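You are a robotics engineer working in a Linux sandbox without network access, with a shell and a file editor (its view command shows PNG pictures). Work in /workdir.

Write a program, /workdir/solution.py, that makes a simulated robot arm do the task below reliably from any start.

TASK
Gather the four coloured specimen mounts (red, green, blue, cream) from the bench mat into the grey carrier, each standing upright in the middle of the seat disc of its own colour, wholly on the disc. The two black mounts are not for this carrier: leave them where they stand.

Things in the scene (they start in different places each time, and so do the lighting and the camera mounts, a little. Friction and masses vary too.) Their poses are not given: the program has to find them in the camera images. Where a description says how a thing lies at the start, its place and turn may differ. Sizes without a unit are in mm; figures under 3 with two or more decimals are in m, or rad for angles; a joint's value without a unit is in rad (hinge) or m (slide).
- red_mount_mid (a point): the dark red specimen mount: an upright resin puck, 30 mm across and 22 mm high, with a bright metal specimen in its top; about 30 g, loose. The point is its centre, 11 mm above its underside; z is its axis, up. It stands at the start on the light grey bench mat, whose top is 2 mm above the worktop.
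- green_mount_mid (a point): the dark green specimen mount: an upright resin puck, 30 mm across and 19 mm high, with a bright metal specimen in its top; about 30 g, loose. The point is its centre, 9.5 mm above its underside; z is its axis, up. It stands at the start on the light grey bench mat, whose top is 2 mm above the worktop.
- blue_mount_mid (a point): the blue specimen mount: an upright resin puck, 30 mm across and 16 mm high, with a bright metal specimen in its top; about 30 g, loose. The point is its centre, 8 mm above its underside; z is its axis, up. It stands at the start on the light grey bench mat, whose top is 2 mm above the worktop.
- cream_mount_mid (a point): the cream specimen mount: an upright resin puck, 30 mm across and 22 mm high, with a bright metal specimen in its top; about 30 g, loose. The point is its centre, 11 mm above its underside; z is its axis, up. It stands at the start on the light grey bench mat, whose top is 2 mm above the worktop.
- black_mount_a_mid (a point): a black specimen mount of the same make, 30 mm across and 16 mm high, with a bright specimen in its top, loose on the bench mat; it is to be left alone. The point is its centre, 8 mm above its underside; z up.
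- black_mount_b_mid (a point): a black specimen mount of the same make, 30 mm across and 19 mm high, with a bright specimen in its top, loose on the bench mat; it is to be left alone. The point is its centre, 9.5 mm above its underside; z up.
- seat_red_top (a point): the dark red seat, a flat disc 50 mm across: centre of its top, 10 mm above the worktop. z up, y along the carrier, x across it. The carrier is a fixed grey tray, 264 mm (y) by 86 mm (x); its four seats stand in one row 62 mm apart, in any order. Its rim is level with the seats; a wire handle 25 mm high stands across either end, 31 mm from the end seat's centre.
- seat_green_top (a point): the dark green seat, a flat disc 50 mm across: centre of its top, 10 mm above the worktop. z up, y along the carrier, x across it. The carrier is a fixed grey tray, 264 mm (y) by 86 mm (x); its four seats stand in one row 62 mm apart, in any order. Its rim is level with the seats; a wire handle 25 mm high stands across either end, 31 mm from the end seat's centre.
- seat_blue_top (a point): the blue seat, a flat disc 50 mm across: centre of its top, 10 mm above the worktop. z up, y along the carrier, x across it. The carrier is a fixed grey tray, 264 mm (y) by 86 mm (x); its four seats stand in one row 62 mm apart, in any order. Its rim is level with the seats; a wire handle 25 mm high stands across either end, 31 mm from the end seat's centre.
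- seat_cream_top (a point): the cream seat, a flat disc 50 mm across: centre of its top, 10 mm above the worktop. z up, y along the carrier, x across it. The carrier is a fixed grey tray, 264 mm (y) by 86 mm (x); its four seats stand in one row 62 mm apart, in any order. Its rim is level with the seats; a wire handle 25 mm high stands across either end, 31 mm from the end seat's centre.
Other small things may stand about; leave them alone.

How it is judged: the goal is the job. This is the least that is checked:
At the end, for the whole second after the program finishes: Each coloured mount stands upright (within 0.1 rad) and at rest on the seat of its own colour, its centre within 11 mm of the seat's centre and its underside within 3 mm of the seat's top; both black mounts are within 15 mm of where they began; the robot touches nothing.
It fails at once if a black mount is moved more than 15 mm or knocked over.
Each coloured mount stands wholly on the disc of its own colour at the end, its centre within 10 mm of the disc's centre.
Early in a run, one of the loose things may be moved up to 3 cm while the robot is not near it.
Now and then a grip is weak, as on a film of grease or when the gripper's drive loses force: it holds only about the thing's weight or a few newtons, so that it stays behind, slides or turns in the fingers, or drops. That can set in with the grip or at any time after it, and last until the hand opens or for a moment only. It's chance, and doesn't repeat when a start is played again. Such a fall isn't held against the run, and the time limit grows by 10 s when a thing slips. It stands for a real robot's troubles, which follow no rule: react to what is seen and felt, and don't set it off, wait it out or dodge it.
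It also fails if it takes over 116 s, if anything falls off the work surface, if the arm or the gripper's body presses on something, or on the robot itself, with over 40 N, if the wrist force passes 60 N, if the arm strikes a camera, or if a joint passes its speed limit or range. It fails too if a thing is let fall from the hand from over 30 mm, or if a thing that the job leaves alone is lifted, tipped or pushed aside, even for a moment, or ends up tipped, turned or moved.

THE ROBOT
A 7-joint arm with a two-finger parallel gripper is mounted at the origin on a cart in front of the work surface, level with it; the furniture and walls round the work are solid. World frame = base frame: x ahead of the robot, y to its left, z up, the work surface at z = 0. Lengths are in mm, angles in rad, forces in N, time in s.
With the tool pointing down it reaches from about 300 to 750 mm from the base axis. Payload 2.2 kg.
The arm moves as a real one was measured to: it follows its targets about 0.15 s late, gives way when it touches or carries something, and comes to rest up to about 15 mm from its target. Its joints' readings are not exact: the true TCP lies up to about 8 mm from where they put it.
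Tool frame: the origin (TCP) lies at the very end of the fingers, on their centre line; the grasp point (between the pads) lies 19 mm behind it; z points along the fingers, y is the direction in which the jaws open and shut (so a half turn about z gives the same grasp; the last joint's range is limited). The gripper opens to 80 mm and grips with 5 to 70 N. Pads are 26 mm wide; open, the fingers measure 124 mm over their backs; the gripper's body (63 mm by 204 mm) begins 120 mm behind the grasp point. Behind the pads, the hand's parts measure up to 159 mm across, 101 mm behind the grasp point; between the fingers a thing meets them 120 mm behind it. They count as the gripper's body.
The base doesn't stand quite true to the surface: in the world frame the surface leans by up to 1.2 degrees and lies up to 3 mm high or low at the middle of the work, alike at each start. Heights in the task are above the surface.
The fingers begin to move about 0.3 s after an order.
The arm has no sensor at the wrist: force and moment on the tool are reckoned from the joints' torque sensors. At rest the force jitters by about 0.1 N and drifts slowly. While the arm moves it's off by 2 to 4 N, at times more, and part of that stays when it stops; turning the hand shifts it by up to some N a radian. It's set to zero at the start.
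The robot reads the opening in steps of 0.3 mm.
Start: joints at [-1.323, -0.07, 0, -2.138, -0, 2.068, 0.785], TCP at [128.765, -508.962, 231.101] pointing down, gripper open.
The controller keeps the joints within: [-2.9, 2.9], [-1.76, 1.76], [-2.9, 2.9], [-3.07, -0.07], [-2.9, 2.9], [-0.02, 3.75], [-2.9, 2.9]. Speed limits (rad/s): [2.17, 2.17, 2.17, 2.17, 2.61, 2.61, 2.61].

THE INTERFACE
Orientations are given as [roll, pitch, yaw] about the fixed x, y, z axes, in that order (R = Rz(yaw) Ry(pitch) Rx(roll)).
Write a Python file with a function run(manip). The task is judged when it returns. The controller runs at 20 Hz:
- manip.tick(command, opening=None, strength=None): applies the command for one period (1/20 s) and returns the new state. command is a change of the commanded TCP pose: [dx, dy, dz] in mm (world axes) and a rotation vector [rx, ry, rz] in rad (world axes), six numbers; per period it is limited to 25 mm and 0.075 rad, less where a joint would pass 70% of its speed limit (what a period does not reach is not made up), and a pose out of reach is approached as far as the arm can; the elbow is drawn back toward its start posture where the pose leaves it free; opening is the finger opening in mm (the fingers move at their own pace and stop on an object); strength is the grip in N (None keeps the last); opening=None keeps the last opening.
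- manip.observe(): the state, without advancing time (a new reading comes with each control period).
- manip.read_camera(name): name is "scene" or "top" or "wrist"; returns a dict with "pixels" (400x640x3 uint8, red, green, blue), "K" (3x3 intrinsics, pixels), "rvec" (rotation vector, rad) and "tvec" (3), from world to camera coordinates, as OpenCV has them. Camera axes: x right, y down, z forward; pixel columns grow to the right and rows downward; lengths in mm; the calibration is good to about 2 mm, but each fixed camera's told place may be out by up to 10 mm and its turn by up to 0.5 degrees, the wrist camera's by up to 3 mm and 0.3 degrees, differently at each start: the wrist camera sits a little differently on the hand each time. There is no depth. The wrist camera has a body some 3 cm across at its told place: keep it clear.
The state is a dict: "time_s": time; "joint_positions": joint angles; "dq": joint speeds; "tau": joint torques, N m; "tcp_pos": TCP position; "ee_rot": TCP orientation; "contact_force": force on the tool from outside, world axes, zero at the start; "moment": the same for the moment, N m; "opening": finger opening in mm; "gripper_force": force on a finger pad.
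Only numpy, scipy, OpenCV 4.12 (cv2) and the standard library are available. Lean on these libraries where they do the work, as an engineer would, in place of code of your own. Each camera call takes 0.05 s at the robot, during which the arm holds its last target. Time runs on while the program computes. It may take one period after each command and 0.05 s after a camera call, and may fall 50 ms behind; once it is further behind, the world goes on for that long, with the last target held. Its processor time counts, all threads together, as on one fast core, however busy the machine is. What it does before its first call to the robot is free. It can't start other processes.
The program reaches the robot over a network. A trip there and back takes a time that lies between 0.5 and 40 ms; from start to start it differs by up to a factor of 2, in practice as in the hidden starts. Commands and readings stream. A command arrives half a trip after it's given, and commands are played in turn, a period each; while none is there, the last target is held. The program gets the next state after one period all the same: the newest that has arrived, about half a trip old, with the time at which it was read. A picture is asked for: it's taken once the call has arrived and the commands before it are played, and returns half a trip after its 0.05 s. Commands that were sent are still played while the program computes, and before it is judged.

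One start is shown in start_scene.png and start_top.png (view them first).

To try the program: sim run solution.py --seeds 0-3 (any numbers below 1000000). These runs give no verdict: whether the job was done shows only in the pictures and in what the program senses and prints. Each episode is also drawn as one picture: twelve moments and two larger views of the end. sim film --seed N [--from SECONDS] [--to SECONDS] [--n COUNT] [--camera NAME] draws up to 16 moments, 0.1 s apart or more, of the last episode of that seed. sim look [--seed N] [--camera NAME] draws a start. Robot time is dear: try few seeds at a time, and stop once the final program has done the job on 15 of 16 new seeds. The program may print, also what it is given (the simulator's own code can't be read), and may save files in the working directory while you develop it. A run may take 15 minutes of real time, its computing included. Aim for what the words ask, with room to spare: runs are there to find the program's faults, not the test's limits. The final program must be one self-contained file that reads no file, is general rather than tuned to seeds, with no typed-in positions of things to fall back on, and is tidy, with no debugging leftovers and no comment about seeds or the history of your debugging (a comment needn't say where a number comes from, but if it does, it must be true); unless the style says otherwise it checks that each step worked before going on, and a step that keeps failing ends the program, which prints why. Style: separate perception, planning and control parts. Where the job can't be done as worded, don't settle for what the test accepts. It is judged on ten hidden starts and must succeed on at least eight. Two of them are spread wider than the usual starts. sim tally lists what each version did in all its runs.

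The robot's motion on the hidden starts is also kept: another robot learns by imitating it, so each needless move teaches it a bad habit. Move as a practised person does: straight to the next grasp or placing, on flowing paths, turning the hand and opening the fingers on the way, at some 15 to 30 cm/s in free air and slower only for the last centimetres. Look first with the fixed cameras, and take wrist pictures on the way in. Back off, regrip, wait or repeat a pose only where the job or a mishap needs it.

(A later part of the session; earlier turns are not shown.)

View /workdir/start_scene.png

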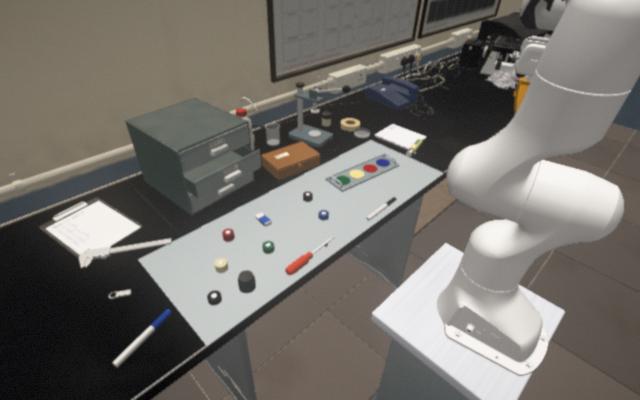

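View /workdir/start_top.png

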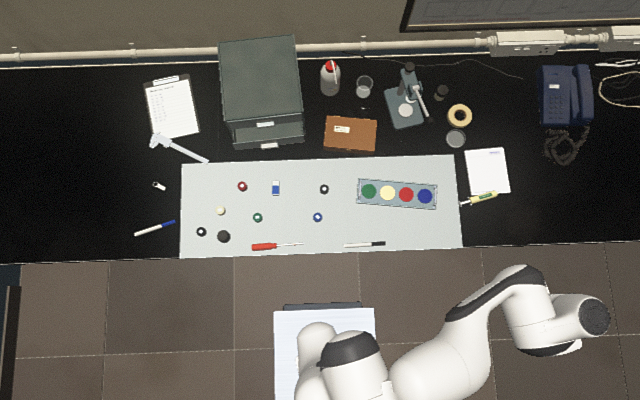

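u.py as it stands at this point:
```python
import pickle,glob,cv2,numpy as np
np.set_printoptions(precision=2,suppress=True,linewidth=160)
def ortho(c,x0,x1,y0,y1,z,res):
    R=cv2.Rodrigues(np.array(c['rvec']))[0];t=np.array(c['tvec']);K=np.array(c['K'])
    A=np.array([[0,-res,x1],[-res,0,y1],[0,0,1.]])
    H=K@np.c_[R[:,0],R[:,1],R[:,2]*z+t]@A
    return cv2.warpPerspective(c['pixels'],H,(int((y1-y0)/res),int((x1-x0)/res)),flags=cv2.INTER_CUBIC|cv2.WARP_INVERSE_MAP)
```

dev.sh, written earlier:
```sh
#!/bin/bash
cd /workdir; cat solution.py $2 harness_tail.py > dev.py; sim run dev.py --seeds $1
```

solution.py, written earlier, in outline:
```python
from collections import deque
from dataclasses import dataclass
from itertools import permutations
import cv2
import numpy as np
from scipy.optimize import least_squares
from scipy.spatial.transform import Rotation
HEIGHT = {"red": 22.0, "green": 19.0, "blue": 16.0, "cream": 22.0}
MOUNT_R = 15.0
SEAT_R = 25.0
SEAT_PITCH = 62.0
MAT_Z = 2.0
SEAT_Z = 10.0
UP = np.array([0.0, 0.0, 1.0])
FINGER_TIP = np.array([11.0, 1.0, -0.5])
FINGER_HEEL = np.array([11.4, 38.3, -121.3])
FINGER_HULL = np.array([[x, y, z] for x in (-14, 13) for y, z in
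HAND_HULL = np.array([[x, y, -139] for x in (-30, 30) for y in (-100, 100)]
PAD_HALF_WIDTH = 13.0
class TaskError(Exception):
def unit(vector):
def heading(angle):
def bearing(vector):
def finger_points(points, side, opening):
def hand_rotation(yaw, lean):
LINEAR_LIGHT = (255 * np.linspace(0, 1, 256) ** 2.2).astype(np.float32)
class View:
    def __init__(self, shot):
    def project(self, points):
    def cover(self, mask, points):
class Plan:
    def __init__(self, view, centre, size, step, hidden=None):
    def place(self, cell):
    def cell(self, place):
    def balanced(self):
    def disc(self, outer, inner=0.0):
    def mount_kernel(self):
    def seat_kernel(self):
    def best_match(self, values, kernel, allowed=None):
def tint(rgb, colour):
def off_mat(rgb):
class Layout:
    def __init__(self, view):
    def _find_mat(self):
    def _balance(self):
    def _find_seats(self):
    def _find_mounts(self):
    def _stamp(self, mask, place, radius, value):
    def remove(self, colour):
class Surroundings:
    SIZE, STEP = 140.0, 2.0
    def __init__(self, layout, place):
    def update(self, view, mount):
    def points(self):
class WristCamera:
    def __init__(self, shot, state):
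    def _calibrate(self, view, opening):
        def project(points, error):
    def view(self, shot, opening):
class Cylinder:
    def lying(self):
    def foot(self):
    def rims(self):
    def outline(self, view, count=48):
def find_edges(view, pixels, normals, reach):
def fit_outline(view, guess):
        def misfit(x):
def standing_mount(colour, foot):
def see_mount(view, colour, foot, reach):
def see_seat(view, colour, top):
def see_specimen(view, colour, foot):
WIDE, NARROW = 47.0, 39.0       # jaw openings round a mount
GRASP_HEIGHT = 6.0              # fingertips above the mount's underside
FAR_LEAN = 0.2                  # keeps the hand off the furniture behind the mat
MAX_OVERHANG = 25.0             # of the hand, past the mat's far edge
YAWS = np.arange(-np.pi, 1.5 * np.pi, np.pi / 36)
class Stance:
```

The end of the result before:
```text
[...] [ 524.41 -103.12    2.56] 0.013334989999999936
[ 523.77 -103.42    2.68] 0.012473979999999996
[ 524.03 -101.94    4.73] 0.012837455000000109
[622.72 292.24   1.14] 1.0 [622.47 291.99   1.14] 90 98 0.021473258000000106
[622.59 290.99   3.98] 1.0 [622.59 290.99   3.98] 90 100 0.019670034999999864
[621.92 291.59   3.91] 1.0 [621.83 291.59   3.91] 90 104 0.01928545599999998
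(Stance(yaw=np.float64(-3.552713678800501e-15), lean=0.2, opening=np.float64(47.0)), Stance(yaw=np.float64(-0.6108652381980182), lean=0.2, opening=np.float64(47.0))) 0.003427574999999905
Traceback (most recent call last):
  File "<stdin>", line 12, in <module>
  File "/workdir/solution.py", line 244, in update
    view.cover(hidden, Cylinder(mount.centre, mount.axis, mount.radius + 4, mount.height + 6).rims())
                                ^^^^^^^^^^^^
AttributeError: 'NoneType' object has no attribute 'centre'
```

```bash
cd /workdir; python3 - <<'E'
from u import *
from solution import *
import time
for f in sorted(glob.glob('data/p1*')):
    L,P,S,M=pickle.load(open(f,'rb'))
    l=Layout(View(P[0][2]))
    w=WristCamera(P[-1][2],P[-1][1])
    for c,I in (('cream',(11,15,23)),('green',(27,30,38))):
      for i in I:
        t=time.process_time();v=w.view(P[i][2],50);m=see_mount(v,c,l.mounts[c],55);print(m.foot,m.support,see_specimen(v,c,m.foot))
    if f.endswith('614.pkl'):
        v=w.view(P[8][2],50)
        for r,h in ((17,30),(17,35),(18,30),(18,35),(18,40),(19,35),(19,40),(20,40),(18,45)):
            d=v.R.T@np.linalg.inv(v.K)@[110,210,1];c=v.centre+d*(h/2-v.centre[2])/d[2]
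            b=fit_outline(v,fit_outline(v,Cylinder(c,UP,r,h)));print(r,h,b.foot,b.support)
E
./dev.sh 0,5
```

```text
[622.72 292.24   1.14] 1.0 [622.47 291.99   1.14]
[622.59 290.99   3.98] 1.0 [622.59 290.99   3.98]
[621.92 291.59   3.91] 1.0 [621.83 291.59   3.91]
[455.15 214.31   3.58] 1.0 [455.08 214.53   3.58]
[455.24 214.32   4.81] 1.0 [454.94 214.24   4.81]
[454.57 215.05   3.6 ] 1.0 [454.4  215.11   3.6 ]
17 30 [533.65  36.76  30.65] 0.7708333333333334
17 35 [530.28  44.77  16.96] 0.4583333333333333
18 30 [531.16  42.68  22.75] 0.6875
18 35 [528.3   49.74  10.51] 0.5
18 40 [523.74  58.89  -4.88] 0.4791666666666667
19 35 [526.    55.15   3.43] 0.6666666666666666
19 40 [522.37  63.43 -10.72] 0.4583333333333333
20 40 [520.4   68.68 -17.46] 0.4791666666666667
18 45 [530.72  43.84  20.74] 0.4791666666666667
[428.25  94.9   -6.31] 1.0 [427.86  95.29  -6.31]
[429.76  92.2   -4.17] 0.9375 [429.26  92.2   -4.17]
[429.51  92.9   -3.23] 0.9375 [429.03  93.02  -3.23]
[573.46 253.58   7.31] 1.0 [573.46 253.58   7.31]
[573.69 253.72   7.46] 1.0 [573.69 253.72   7.46]
[572.89 254.23   5.57] 0.9583333333333334 [572.89 254.23   5.57]
seed 0: ran (32.94 s, 0.08 s of it while the program computed)
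  peaks (forces smoothed over 0.04 s; joint_speed as a share of its limit): {'wrist_N': 7.84, 'joint_speed': 0.38}
  printed:
    red Stance(yaw=np.float64(0.6981317007977275), lean=0.0, opening=np.float64(47.0)) Stance(yaw=np.float64(-0.43633231299858544), lean=0.0, opening=np.float64(47.0))
      look 3.3 [411.7 212.8  77.8] Cylinder(centre=array([481.36, 392.41,  11.08]), axis=array([0., 0., 1.]), radius=15.0, height=22.0, support=np.float64(0.9791666666666666))
        clear [22.47]
      look 3.76 [453.4 322.6  73. ] Cylinder(centre=array([481.89, 391.06,  15.6 ]), axis=array([0., 0., 1.]), radius=15.0, height=22.0, support=np.float64(1.0))
        clear [26.46]
      look 4.07 [470.1 366.6  63.6] Cylinder(centre=array([482.28, 391.89,  15.79]), axis=array([0., 0., 1.]), radius=15.0, height=22.0, support=np.float64(1.0))
        clear [27.65]
      grasp 5.42 [-0.6 -0.5  4.9] 27.132
      seat 7.38 [473.7  -1.   65.8] [ 472.   -206.99   13.35]
      seat 7.79 [468.9 -92.1  69.1] [ 470.82 -210.74   10.46]
      seat 8.16 [ 464.7 -161.2   74. ] [ 470.43 -211.71    9.41]
      touch 8.97 [0.  1.5 1.5] -0.7 15.196339530306474
    green Stance(yaw=np.float64(-0.2617993877991527), lean=0.0, opening=np.float64(47.0)) Stance(yaw=np.float64(-1.6580627893946147), lean=0.0, opening=np.float64(47.0))
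      check red [ 2.23 -0.02  0.  ]
      look 10.97 [522.8  63.   72.9] Cylinder(centre=array([571.91, 257.07,  10.44]), axis=array([0., 0., 1.]), radius=15.0, height=19.0, support=np.float64(0.9791666666666666))
        clear [34.27]
      look 11.48 [547.7 181.7  71.9] Cylinder(centre=array([572.24, 254.85,  13.6 ]), axis=array([0., 0., 1.]), radius=15.0, height=19.0, support=np.float64(1.0))
        clear [34.27]
      look 11.8 [560.3 226.8  65.4] Cylinder(centre=array([572.55, 254.77,  15.2 ]), axis=array([0., 0., 1.]), radius=15.0, height=19.0, support=np.float64(0.8333333333333334))
        clear [30.38]
      grasp 13.27 [-0.9 -0.5  6.9] 26.6
      seat 14.57 [529.5  45.7  64.1] [ 485.49 -148.9    11.  ]
      seat 14.93 [509.8 -30.8  66.4] [ 485.03 -150.26    9.5 ]
      seat 15.28 [ 492.4 -104.2   66.7] [ 485.1  -150.65    9.47]
      touch 16.14 [-1.6  2.2  1.2] -1.3 10.694594831839362
    blue Stance(yaw=np.float64(-1.2217304763960328), lean=0.0, opening=np.float64(47.0)) Stance(yaw=np.float64(-1.9198621771937638), lean=0.0, opening=np.float64(47.0))
      check green [3.31 1.12 0.  ]
      look 17.51 [511.5 -73.2  63.1] None
      look 17.98 [536.2  31.8  72.5] None
      look 18.28 [550.1  75.2  64.8] Cylinder(centre=array([559.56, 103.41,  10.33]), axis=array([0., 0., 1.]), radius=15.0, height=16.0, support=np.float64(0.75))
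        clear [13.67]
      grasp 19.69 [-0.3  0.4  6.9] 26.6
      seat 20.89 [514.1 -79.1  64.1] None
      seat 21.3 [ 485.7 -167.1   65.9] [ 458.4  -271.99    9.58]
      seat 21.62 [ 465.  -224.4   68. ] [ 458.2  -272.52    9.4 ]
      touch 22.73 [ 2.9 -0.3 -1.5] -6.2 1.0500783369189726
    cream Stance(yaw=np.float64(-1.0471975511966), lean=0.0, opening=np.float64(47.0)) Stance(yaw=np.float64(-1.8325957145940475), lean=0.0, opening=np.float64(47.0))
      check blue [ 3.22 -0.11  0.  ]
      look 24.44 [446.1 -88.9  64. ] Cylinder(centre=array([431.79,  91.09,  13.07]), axis=array([0., 0., 1.]), radius=15.0, height=22.0, support=np.float64(0.6041666666666666))
        clear [50.]
      look 24.9 [434.8  15.8  65.6] Cylinder(centre=array([430.48,  97.06,   5.15]), axis=array([0., 0., 1.]), radius=15.0, height=22.0, support=np.float64(0.7916666666666666))
        clear [36.51]
      look 25.26 [426.7  67.2  62.1] Cylinder(centre=array([430.76,  95.47,   7.06]), axis=array([0., 0., 1.]), radius=15.0, height=22.0, support=np.float64(0.6875))
        clear [36.51]
      grasp 26.48 [-0.9  1.8  7.2] 27.398000000000003
      seat 27.82 [ 436.2 -129.8   72.2] None
      seat 28.19 [ 438.3 -209.4   71.9] [ 445.08 -333.63    3.87]
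      seat 28.55 [ 439.6 -285.3   67.6] [ 445.18 -332.35    3.07]
      touch 29.66 [ 1.8 -0.3  1.3] -5.5 4.468593649749023
    log 64238
seed 5: ran (9.17 s, 0.07 s of it while the program computed)
  peaks (forces smoothed over 0.04 s; joint_speed as a share of its limit): {'wrist_N': 3.43, 'joint_speed': 0.34}
  printed:
    green Stance(yaw=np.float64(0.5235987755982947), lean=0.0, opening=np.float64(47.0)) Stance(yaw=np.float64(-0.2617993877991527), lean=0.0, opening=np.float64(47.0))
      look 2.67 [356.   53.8  82.2] Cylinder(centre=array([453.92, 214.88,   7.75]), axis=array([0., 0., 1.]), radius=15.0, height=19.0, support=np.float64(1.0))
        clear [18.98]
      look 3.13 [409.9 148.8  73.8] Cylinder(centre=array([453.7 , 213.53,  12.3 ]), axis=array([0., 0., 1.]), radius=15.0, height=19.0, support=np.float64(1.0))
        clear [20.98]
      look 3.45 [437.8 191.2  62.8] Cylinder(centre=array([454.07, 214.22,  12.82]), axis=array([0., 0., 1.]), radius=15.0, height=19.0, support=np.float64(1.0))
        clear [21.98]
      grasp 4.67 [-2.2 -1.7  4.2] 27.132
      seat 5.82 [485.2  45.4  63.4] [ 519.5  -156.95   16.44]
      seat 6.22 [498.2 -46.5  73. ] [ 519.5  -161.18   13.27]
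      seat 6.58 [ 508.  -116.9   74.8] [ 519.11 -162.77   10.29]
    Stopped: it slipped from the fingers
    log 35614
seed 0 drawn, picture: /workdir/pics/film_8_0.png
seed 5 drawn, picture: /workdir/pics/film_8_5.png
2 run
```

```bash
cd /workdir; cat > show.py <<'E'
import sys
from u import *
L,P=pickle.load(open(f'data/r_{sys.argv[1]}.pkl','rb'))
a,b=map(float,sys.argv[2:4]);c=L[0][2]['tcp_pos'].copy()
for d,o,s in L:
    c=c+d[:3]
    if a<=s['time_s']<=b: print('%.2f'%s['time_s'],c.round(1),s['tcp_pos'].round(1),s['contact_force'].round(1),o,'%.1f %.1f'%(s['opening'],s['gripper_force']))
I=[cv2.putText(p[2]['pixels'].copy(),'%.2f'%p[1]['time_s'],(5,20),0,.7,(255,0,255),2) for p in P if a<=p[1]['time_s']<=b][:12]
if I:
    while len(I)%3:I.append(0*I[0])
    cv2.imwrite('m.png',np.vstack([np.hstack(I[i:i+3]) for i in range(0,len(I),3)])[...,::-1])
E
python3 show.py 64238 3.9 6.3; python3 show.py 64238 8.1 10;  python3 show.py 64238 21.6 23.5; python3 show.py 35614 6.3 9;python3 show.py 64238 16 40 >/dev/null; sim film --seed 5 --from 6.2 --to 8.5 --n 8
```

View /workdir/m.png

View /workdir/pics/film_8_5.png

```text
3.92 [475.7 365.6  61.7] [462.4 354.3  69.7] [-5.6 -2.5 -0.3] 47.0 47.1 0.0
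3.97 [478.  370.6  60.4] [464.6 358.8  67.2] [-6.4 -4.1 -0.8] 47.0 47.1 0.0
4.02 [480.  374.6  58.4] [467.2 362.7  65.1] [-6.2 -3.6 -0.4] 47.0 47.1 0.0
4.07 [481.6 378.   55.9] [470.1 366.6  63.6] [-5.9 -4.  -0.4] 47.0 47.1 0.0
4.17 [482.9 380.9  53.5] [475.2 375.4  60.4] [-5.  -3.9 -0.3] 47.0 47.1 0.0
4.22 [483.8 383.3  50.2] [476.4 378.5  58.6] [-4.3 -4.3 -0.2] 47.0 47.1 0.0
4.28 [484.6 385.1  45.9] [477.3 380.8  56.7] [-4.7 -4.8 -0.5] 47.0 47.1 0.0
4.33 [485.2 386.4  40.5] [478.1 382.7  54.6] [-5.7 -4.6 -0.9] 47.0 47.1 0.0
4.38 [485.6 387.4  34.4] [478.7 384.   51.9] [-5.7 -4.9 -0.5] 47.0 47.1 0.0
4.42 [486.  388.2  28.5] [478.9 384.7  48.4] [-5.3 -4.3 -0.2] 47.0 47.1 0.0
4.47 [486.5 389.2  23.7] [478.6 384.8  43.8] [-4.9 -4.7  0.7] 47.0 47.1 0.0
4.53 [487.1 390.3  19.8] [477.9 384.5  38.2] [-5.3 -5.4  1.2] 47.0 47.1 0.0
4.58 [488.  391.5  17.9] [477.  384.   32.3] [-5.5 -4.9 -0.5] 47.0 47.1 0.0
4.62 [488.9 392.8  18.1] [476.6 383.9  26.7] [-6.3 -5.2 -0.3] 47.0 47.1 0.0
4.67 [489.8 394.   18.9] [477.  384.5  21.9] [-6.3 -4.5 -1.1] 47.0 47.1 0.0
4.72 [490.6 395.   17.8] [478.1 385.6  18.7] [-6.1 -4.8 -0.9] 47.0 47.1 0.0
4.78 [490.9 395.6  15.7] [479.9 387.   17.2] [-5.7 -5.5 -1.2] 47.0 47.1 0.0
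4.83 [490.9 396.1  14.1] [482.1 388.5  17.1] [-5.6 -4.9 -0.8] 47.0 47.1 0.0
4.88 [490.5 396.3  13.1] [484.1 389.7  17.4] [-5.7 -5.  -0.6] 47.0 47.1 0.0
4.92 [489.8 396.4  12.3] [485.4 390.3  17.3] [-5.4 -4.5 -0.5] 0.0 47.1 0.0
4.97 [489.1 396.5  11.6] [485.9 390.2  16.6] [-6.  -4.8 -0.9] 0.0 47.1 0.0
5.03 [488.5 396.8  10.8] [485.8 389.8  15.5] [-6.  -4.9 -0.6] 0.0 47.1 0.0
5.08 [488.1 397.2  10.2] [485.3 389.5  14.3] [-5.5 -5.5 -0.2] 0.0 47.1 0.0
5.12 [487.8 397.7   9.9] [484.9 389.6  13.2] [-5.7 -5.3 -0.4] 0.0 47.1 0.0
5.17 [487.5 398.    9.7] [484.5 389.9  12.3] [-6.2 -5.6  0.2] 0.0 47.1 0.0
5.22 [487.2 398.2   9.7] [484.1 390.3  11.5] [-5.9 -5.6  0.4] 0.0 45.5 0.0
5.28 [487.  398.4   9.7] [483.8 390.7  11. ] [-5.9 -5.7  0.4] 0.0 41.5 0.0
5.33 [486.9 398.4   9.8] [483.5 391.2  10.5] [-5.6 -5.3 -0.5] 0.0 37.0 0.0
5.38 [486.7 398.4   9.9] [483.2 391.7  10.1] [-5.9 -5.   0.2] 0.0 32.2 0.1
5.42 [486.6 398.4  10.1] [483.1 392.    9.7] [-6.2 -6.6  4. ] 0.0 27.1 18.3
5.47 [486.6 398.3  12. ] [483.5 392.4   9.8] [-5.5 -5.2  0.4] 0.0 26.9 30.0
5.53 [486.3 398.2  16.1] [483.6 392.7   9.8] [-6.  -6.2  1.9] 0.0 26.9 30.0
5.58 [486.1 398.   22.2] [483.9 393.1   9.9] [-5.6 -5.5 -0.5] 0.0 26.9 30.0
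5.62 [485.7 397.8  30.2] [484.3 393.8  10.2] [-6.  -5.5 -1.4] 0.0 26.9 30.0
5.67 [485.4 397.1  37.9] [485.1 395.1  11.6] [-5.6 -5.9 -1.9] 0.0 26.9 30.0
5.72 [484.8 394.6  44.4] [486.6 396.9  14.8] [-4.5 -5.8 -2. ] 0.0 26.9 30.0
5.78 [484.  389.9  50. ] [488.8 399.   20.2] [-5.8 -4.3 -2.3] 0.0 26.9 30.0
5.83 [483.2 383.3  54.7] [491.  400.4  27.3] [-5.8 -3.8 -2.1] 0.0 26.9 30.0
5.88 [482.4 374.8  58.4] [492.8 400.   35.2] [-4.4 -3.4 -1.1] 0.0 26.9 30.0
5.92 [481.7 364.6  61.3] [493.9 397.2  42.6] [-4.8 -3.8 -0.6] 0.0 26.9 30.0
5.97 [481.2 352.4  63.4] [494.3 391.6  48.9] [-5.1 -3.   0.8] 0.0 26.9 30.0
6.03 [480.6 338.4  65. ] [494.3 383.4  53.5] [-5.9 -1.9 -0.1] 0.0 26.9 30.0
6.08 [480.2 324.2  66.1] [493.9 372.8  56.4] [-5.3 -1.8 -0.8] 0.0 26.9 30.0
6.12 [479.7 310.1  66.9] [493.  359.5  58.1] [-5.3 -3.1 -0.8] 0.0 26.9 30.0
6.17 [479.3 296.   67.4] [491.8 344.2  58.9] [-5.2 -3.   0.1] 0.0 26.9 30.0
6.22 [478.9 282.   67.8] [490.6 327.6  59.5] [-5.8 -4.7 -1.1] 0.0 26.9 30.0
6.28 [478.5 268.1  68.1] [489.2 310.6  60. ] [-5.1 -3.1 -0.8] 0.0 26.9 30.0
8.11 [ 471.7 -177.6   66.5] [ 465.2 -154.5   75.1] [-3.7  0.7 -0.1] 0.0 26.9 30.0
8.16 [ 472.  -183.6   64.6] [ 464.7 -161.2   74. ] [-3.8 -0.  -0.6] 0.0 26.9 30.0
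8.27 [ 472.3 -189.2   62. ] [ 463.5 -177.1   69.9] [-4.9 -1.5 -0.3] 0.0 26.9 30.0
8.32 [ 473.  -193.8   59. ] [ 463.2 -182.8   67.8] [-4.7 -1.7  0.3] 0.0 26.9 30.0
8.37 [ 473.8 -197.6   55.9] [ 463.2 -186.7   65.8] [-4.1 -1.6 -0.2] 0.0 26.9 30.0
8.42 [ 474.8 -200.7   52.1] [ 463.6 -189.8   63.7] [-5.1 -0.5  0.1] 0.0 26.9 30.0
8.47 [ 475.8 -203.2   47.5] [ 464.3 -192.8   61.5] [-3.7 -0.5 -0.1] 0.0 26.9 30.0
8.52 [ 476.7 -205.4   41.9] [ 465.  -195.9   58.8] [-3.8 -0.6  0.2] 0.0 26.9 30.0
8.57 [ 477.4 -207.3   36.1] [ 465.6 -198.9   55.5] [-3.8 -0.1  0.5] 0.0 26.9 30.0
8.62 [ 478.1 -208.8   30.2] [ 466.1 -201.8   51.4] [-4.1 -1.5 -0.1] 0.0 26.9 30.0
8.67 [ 478.7 -209.9   24.9] [ 466.5 -204.3   46.4] [-4.8 -0.7  0. ] 0.0 26.9 30.0
8.72 [ 479.3 -210.6   20.5] [ 467.  -206.2   40.7] [-3.8 -1.   0.2] 0.0 26.9 30.0
8.77 [ 479.8 -211.1   18.1] [ 467.4 -207.6   34.5] [-3.5 -0.9 -0.8] 0.0 26.9 30.0
8.82 [ 480.3 -211.5   16.8] [ 468.1 -208.6   28.4] [-4.5  0.  -0.8] 0.0 26.9 30.0
8.87 [ 480.6 -211.8   15.6] [ 468.8 -209.3   22.9] [-4.2 -0.3 -0.9] 0.0 26.9 30.0
8.92 [ 480.8 -212.2   14.3] [ 469.8 -209.9   18.6] [-4.2 -0.7 -0.8] 0.0 26.9 30.0
8.97 [ 480.8 -212.4   13.1] [ 471.  -210.4   15.8] [-9.4 -0.3 15.2] 0.0 26.9 30.0
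9.02 [ 480.5 -212.5   16.1] [ 473.2 -211.4   16.4] [-4.8 -1.4 -0. ] 47.0 26.9 30.0
9.07 [ 479.8 -212.4   16.1] [ 474.3 -211.8   16.7] [-5.1 -1.7 -0.4] 47.0 26.9 30.0
9.12 [ 479.1 -212.3   16.1] [ 474.5 -212.    16.7] [-5.3 -1.6 -0.7] 47.0 26.9 30.0
9.17 [ 478.5 -212.3   16.1] [ 474.4 -212.    16.6] [-5.5 -1.2 -0.8] 47.0 26.9 30.0
9.22 [ 478.1 -212.3   16.1] [ 474.3 -212.1   16.5] [-5.1 -1.5 -0.3] 47.0 26.9 30.0
9.27 [ 477.7 -212.3   16.1] [ 474.3 -212.2   16.4] [-5.2 -1.2 -0.1] 47.0 26.9 30.0
9.32 [ 477.2 -212.2   16.1] [ 474.2 -212.2   16.3] [-5.3 -1.1  0.2] 47.0 28.7 2.8
9.37 [ 476.7 -212.2   16.1] [ 474.1 -212.2   16.3] [-4.8 -1.1 -0.2] 47.0 32.5 0.0
9.42 [ 476.3 -212.2   18.1] [ 474.1 -212.1   16.2] [-4.9 -1.3 -0.1] 47.0 37.0 0.0
9.47 [ 475.8 -212.1   21.9] [ 474.1 -212.1   16.1] [-5.  -1.2 -0.4] 47.0 41.8 0.0
9.52 [ 475.4 -212.1   27.9] [ 474.1 -212.1   16.1] [-4.9 -1.3 -0.4] 47.0 45.2 0.0
9.57 [ 474.9 -212.1   35.9] [ 474.1 -212.1   16.1] [-5.1 -1.2 -0.8] 47.0 46.3 0.0
9.62 [ 474.5 -211.8   42.8] [ 474.7 -212.5   17.1] [-5.  -1.3 -1.6] 47.0 46.8 0.0
9.67 [ 474.2 -210.1   48.7] [ 476.4 -213.1   19.9] [-5.3 -2.1 -1.4] 47.0 46.8 0.0
9.72 [ 474.  -206.3   53.7] [ 479.2 -214.    24.8] [-4.2 -1.7 -2.3] 47.0 47.1 0.0
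9.77 [ 474.2 -200.6   57.8] [ 481.6 -214.1   31.2] [-4.7 -1.8 -1.1] 47.0 47.1 0.0
9.82 [ 474.9 -192.9   61. ] [ 483.2 -212.9   38.4] [-3.4 -1.7 -0.1] 47.0 47.1 0.0
9.93 [ 476.3 -183.4   63.4] [ 485.6 -203.8   52.7] [-3.6 -1.8  1.8] 47.0 47.1 0.0
9.97 [ 478.2 -172.1   65.2] [ 486. -198.   57.] [-4.4 -2.3  0.9] 47.0 47.1 0.0
21.62 [ 466.6 -244.8   65.8] [ 465.  -224.4   68. ] [ 1.8  0.1 -1.3] 0.0 26.6 30.0
21.73 [ 465.6 -250.2   64.2] [ 460.  -238.1   68.6] [ 1.7 -0.2 -0.8] 0.0 26.6 30.0
21.78 [ 464.9 -254.9   61.7] [ 458.1 -242.9   68.3] [ 1.9 -0.2 -0.3] 0.0 26.6 30.0
21.83 [ 464.7 -258.8   58.8] [ 456.9 -246.2   67.6] [ 1.7 -0.   0.4] 0.0 26.6 30.0
21.88 [ 464.9 -262.1   55.7] [ 456.3 -249.    66.5] [ 1.7 -0.5  0.8] 0.0 26.6 30.0
21.93 [ 465.2 -264.9   51.4] [ 455.9 -251.9   64.8] [ 1.5 -0.2  0.9] 0.0 26.6 30.0
21.98 [ 465.6 -267.3   46.6] [ 455.5 -255.1   62.3] [ 0.8 -0.1  0.2] 0.0 26.6 30.0
22.03 [ 466.  -269.5   40.4] [ 455.2 -258.4   59.2] [1.2 0.1 0.5] 0.0 26.6 30.0
22.08 [ 466.5 -271.1   34.3] [ 455.  -261.6   55.2] [ 1.7 -0.6  0.4] 0.0 26.6 30.0
22.13 [ 466.9 -272.2   28.5] [ 454.9 -264.5   50.4] [ 1.5 -1.1 -0.7] 0.0 26.6 30.0
22.18 [ 467.4 -273.    23.7] [ 454.9 -266.7   44.7] [ 1.9 -1.5 -0.4] 0.0 26.6 30.0
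22.23 [ 467.9 -273.5   20.7] [ 455.2 -268.3   38.4] [ 0.8 -0.5 -0.2] 0.0 26.6 30.0
22.28 [ 468.3 -273.9   19. ] [ 455.6 -269.3   32. ] [ 1.  -0.4 -0.7] 0.0 26.6 30.0
22.33 [ 468.5 -274.2   17.7] [ 456.3 -270.    26. ] [ 2.2 -0.8 -1.2] 0.0 26.6 30.0
22.38 [ 468.7 -274.6   16.5] [ 457.2 -270.6   21.2] [ 1.9  0.2 -1.1] 0.0 26.6 30.0
22.43 [ 468.6 -274.8   15.2] [ 458.3 -271.1   17.9] [ 2.1  0.1 -1.2] 0.0 26.6 30.0
22.48 [ 468.4 -275.    14. ] [ 459.4 -271.7   15.9] [ 1.7 -0.4 -0.9] 0.0 26.6 30.0
22.53 [ 468.  -275.    12.7] [ 460.3 -272.2   14.9] [ 1.5 -0.3  1.2] 0.0 26.6 30.0
22.58 [ 467.5 -275.    11.7] [ 460.9 -272.7   14.9] [ 1.7 -0.6  0.8] 0.0 26.6 30.0
22.63 [ 467. -275.   11.] [ 461.1 -272.9   15.1] [ 2.  -0.7 -0. ] 0.0 26.6 30.0
22.68 [ 466.5 -274.9   10.5] [ 461.1 -273.    14.9] [ 1.7 -0.6  0.5] 0.0 26.6 30.0
22.73 [ 466.1 -274.8   10.2] [ 461.  -273.1   14.8] [ 1.7 -0.6  1.4] 0.0 26.6 30.0
22.78 [ 465.7 -274.8   14.7] [ 461.  -273.1   14.7] [ 1.7 -0.6  2.1] 47.0 26.6 30.0
22.83 [ 465.3 -274.8   14.7] [ 461.  -273.1   14.6] [ 1.6 -0.   2.8] 47.0 26.6 30.0
22.88 [ 464.9 -274.7   14.7] [ 461.  -273.2   14.6] [1.3 0.4 2.9] 47.0 26.6 30.0
22.93 [ 464.4 -274.6   14.7] [ 461.  -273.2   14.5] [1.1 0.2 3.4] 47.0 26.6 30.0
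22.98 [ 464.  -274.6   14.7] [ 461.  -273.2   14.5] [1.1 0.  4.2] 47.0 26.6 30.0
23.03 [ 463.6 -274.5   14.7] [ 460.9 -273.2   14.5] [ 1.  -0.2  4.7] 47.0 26.6 30.0
23.08 [ 463.2 -274.4   14.7] [ 460.9 -273.3   14.4] [ 2.2 -1.1  1.1] 47.0 28.2 3.0
23.13 [ 462.8 -274.4   14.7] [ 460.9 -273.3   14.4] [ 2.1 -1.  -0.2] 47.0 31.9 0.0
23.18 [ 462.4 -274.3   14.7] [ 460.8 -273.2   14.3] [ 1.7 -0.8 -0.6] 47.0 36.4 0.0
23.23 [ 462.  -274.2   16.7] [ 460.7 -273.1   14.1] [ 1.7 -0.6 -0.1] 47.0 41.5 0.0
23.28 [ 461.6 -274.2   20.7] [ 460.4 -273.    13.9] [ 1.4 -0.7 -0.6] 47.0 45.0 0.0
23.33 [ 461.3 -274.2   26.7] [ 460.3 -273.    13.8] [ 1.9 -0.6 -0.5] 47.0 46.3 0.0
23.38 [ 461.  -274.2   34.7] [ 460.4 -273.1   14. ] [ 1.5 -0.6 -1.1] 47.0 46.8 0.0
23.43 [ 460.7 -273.8   41.8] [ 461.  -273.5   15.2] [ 1.2 -0.3 -1.5] 47.0 46.8 0.0
23.48 [ 460.  -272.    47.9] [ 462.7 -274.3   18.4] [ 1.3  0.2 -1.8] 47.0 47.1 0.0
6.33 [506.6 -95.7  74.9] [501.8 -78.3  78.1] [-0.8 -3.4  0.8] 0.0 26.6 30.0
6.38 [ 508.7 -106.1   73.9] [502.8 -89.4  79. ] [-0.4 -3.8  0.6] 0.0 26.6 30.0
6.43 [ 510.5 -115.2   72.3] [503.7 -97.   78.8] [-1.5 -0.7  0.2] 0.0 26.6 30.0
6.48 [ 512.3 -123.1   70.5] [ 504.9 -103.2   77.9] [ 0.6 -1.1  0.3] 0.0 26.6 30.0
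6.53 [ 513.8 -129.9   68.6] [ 506.4 -109.7   76.5] [-0.2 -0.6  0.2] 0.0 26.6 30.0
6.58 [ 515.3 -135.7   66.7] [ 508.  -116.9   74.8] [-0.8 -2.4  0. ] 0.0 26.6 30.0
6.70 [ 516.5 -141.    64. ] [ 511.2 -134.2   69.9] [ 0.2 -3.3  0.6] 0.0 26.6 30.0
6.75 [ 517.6 -145.1   60.9] [ 512.3 -139.3   67.8] [ 0.2 -3.2  0.4] 0.0 26.6 30.0
6.80 [ 518.6 -148.4   57.7] [ 513.2 -142.4   65.8] [-0.  -2.7  0.1] 0.0 26.6 30.0
6.85 [ 519.6 -151.    54.4] [ 514.  -144.5   63.8] [-0.3 -1.7 -0.5] 0.0 26.6 30.0
6.90 [ 520.5 -153.2   49.9] [ 514.6 -146.6   61.6] [-1.1 -1.6 -0.2] 0.0 26.6 30.0
6.95 [ 521.3 -155.2   44.6] [ 514.8 -148.7   59.1] [ 0.1 -0.5 -0. ] 0.0 26.6 30.0
7.00 [ 522.2 -157.    38.3] [ 514.7 -150.9   56. ] [-0.7 -1.1 -0.1] 0.0 25.8 16.7
7.05 [ 523.2 -158.6   33. ] [ 514.1 -152.8   52.3] [-0.7 -1.8  0.3] 0.0 28.5 3.2
7.10 [ 524.4 -159.9   28.9] [ 513.3 -154.4   47.7] [-0.2 -2.1  0.6] 0.0 28.7 2.2
7.15 [ 525.8 -160.9   26.1] [ 513.  -156.    42.5] [-0.9 -2.6 -0.1] 0.0 23.9 30.0
7.20 [ 525.8 -160.9   26.1] [ 513.3 -157.5   37. ] [-1.3 -2.2  0. ] None 23.9 30.0
7.25 [ 525.8 -160.9   26.1] [ 514.1 -158.9   31.8] [-1.2 -2.7 -0.3] None 23.9 30.0
7.30 [ 525.8 -160.9   26.1] [ 515.3 -160.    27.7] [-1.3 -2.4 -1.7] None 23.9 30.0
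7.35 [ 525.8 -160.9   26.1] [ 516.5 -160.8   25. ] [-1.1 -2.2 -1.3] None 23.9 30.0
7.40 [ 525.8 -160.9   26.1] [ 517.7 -161.2   23.9] [-0.7 -2.3 -1.3] None 23.9 30.0
7.45 [ 525.8 -160.9   26.1] [ 518.7 -161.5   24. ] [-1.3 -2.3 -0.9] None 23.9 30.0
7.50 [ 525.8 -160.9   26.1] [ 519.7 -161.8   24.6] [-0.3 -1.4 -0.4] None 23.9 30.0
7.55 [ 525.8 -160.9   26.1] [ 520.5 -162.    25.1] [-0.7 -1.4 -0.5] None 23.9 30.0
7.60 [ 525.8 -160.9   26.1] [ 520.9 -162.2   25.3] [-0.7 -1.6 -0.7] None 23.9 30.0
7.65 [ 525.8 -160.9   26.1] [ 520.9 -162.2   25.4] [-0.9 -1.6 -0.7] None 23.9 30.0
7.70 [ 525.8 -160.9   26.1] [ 520.9 -162.2   25.4] [-0.9 -1.7 -0.8] None 23.9 30.0
7.75 [ 525.8 -160.9   26.1] [ 520.9 -162.2   25.4] [-1.  -1.6 -0.9] None 23.9 30.0
picture: /workdir/pics/part_0_5.png
```

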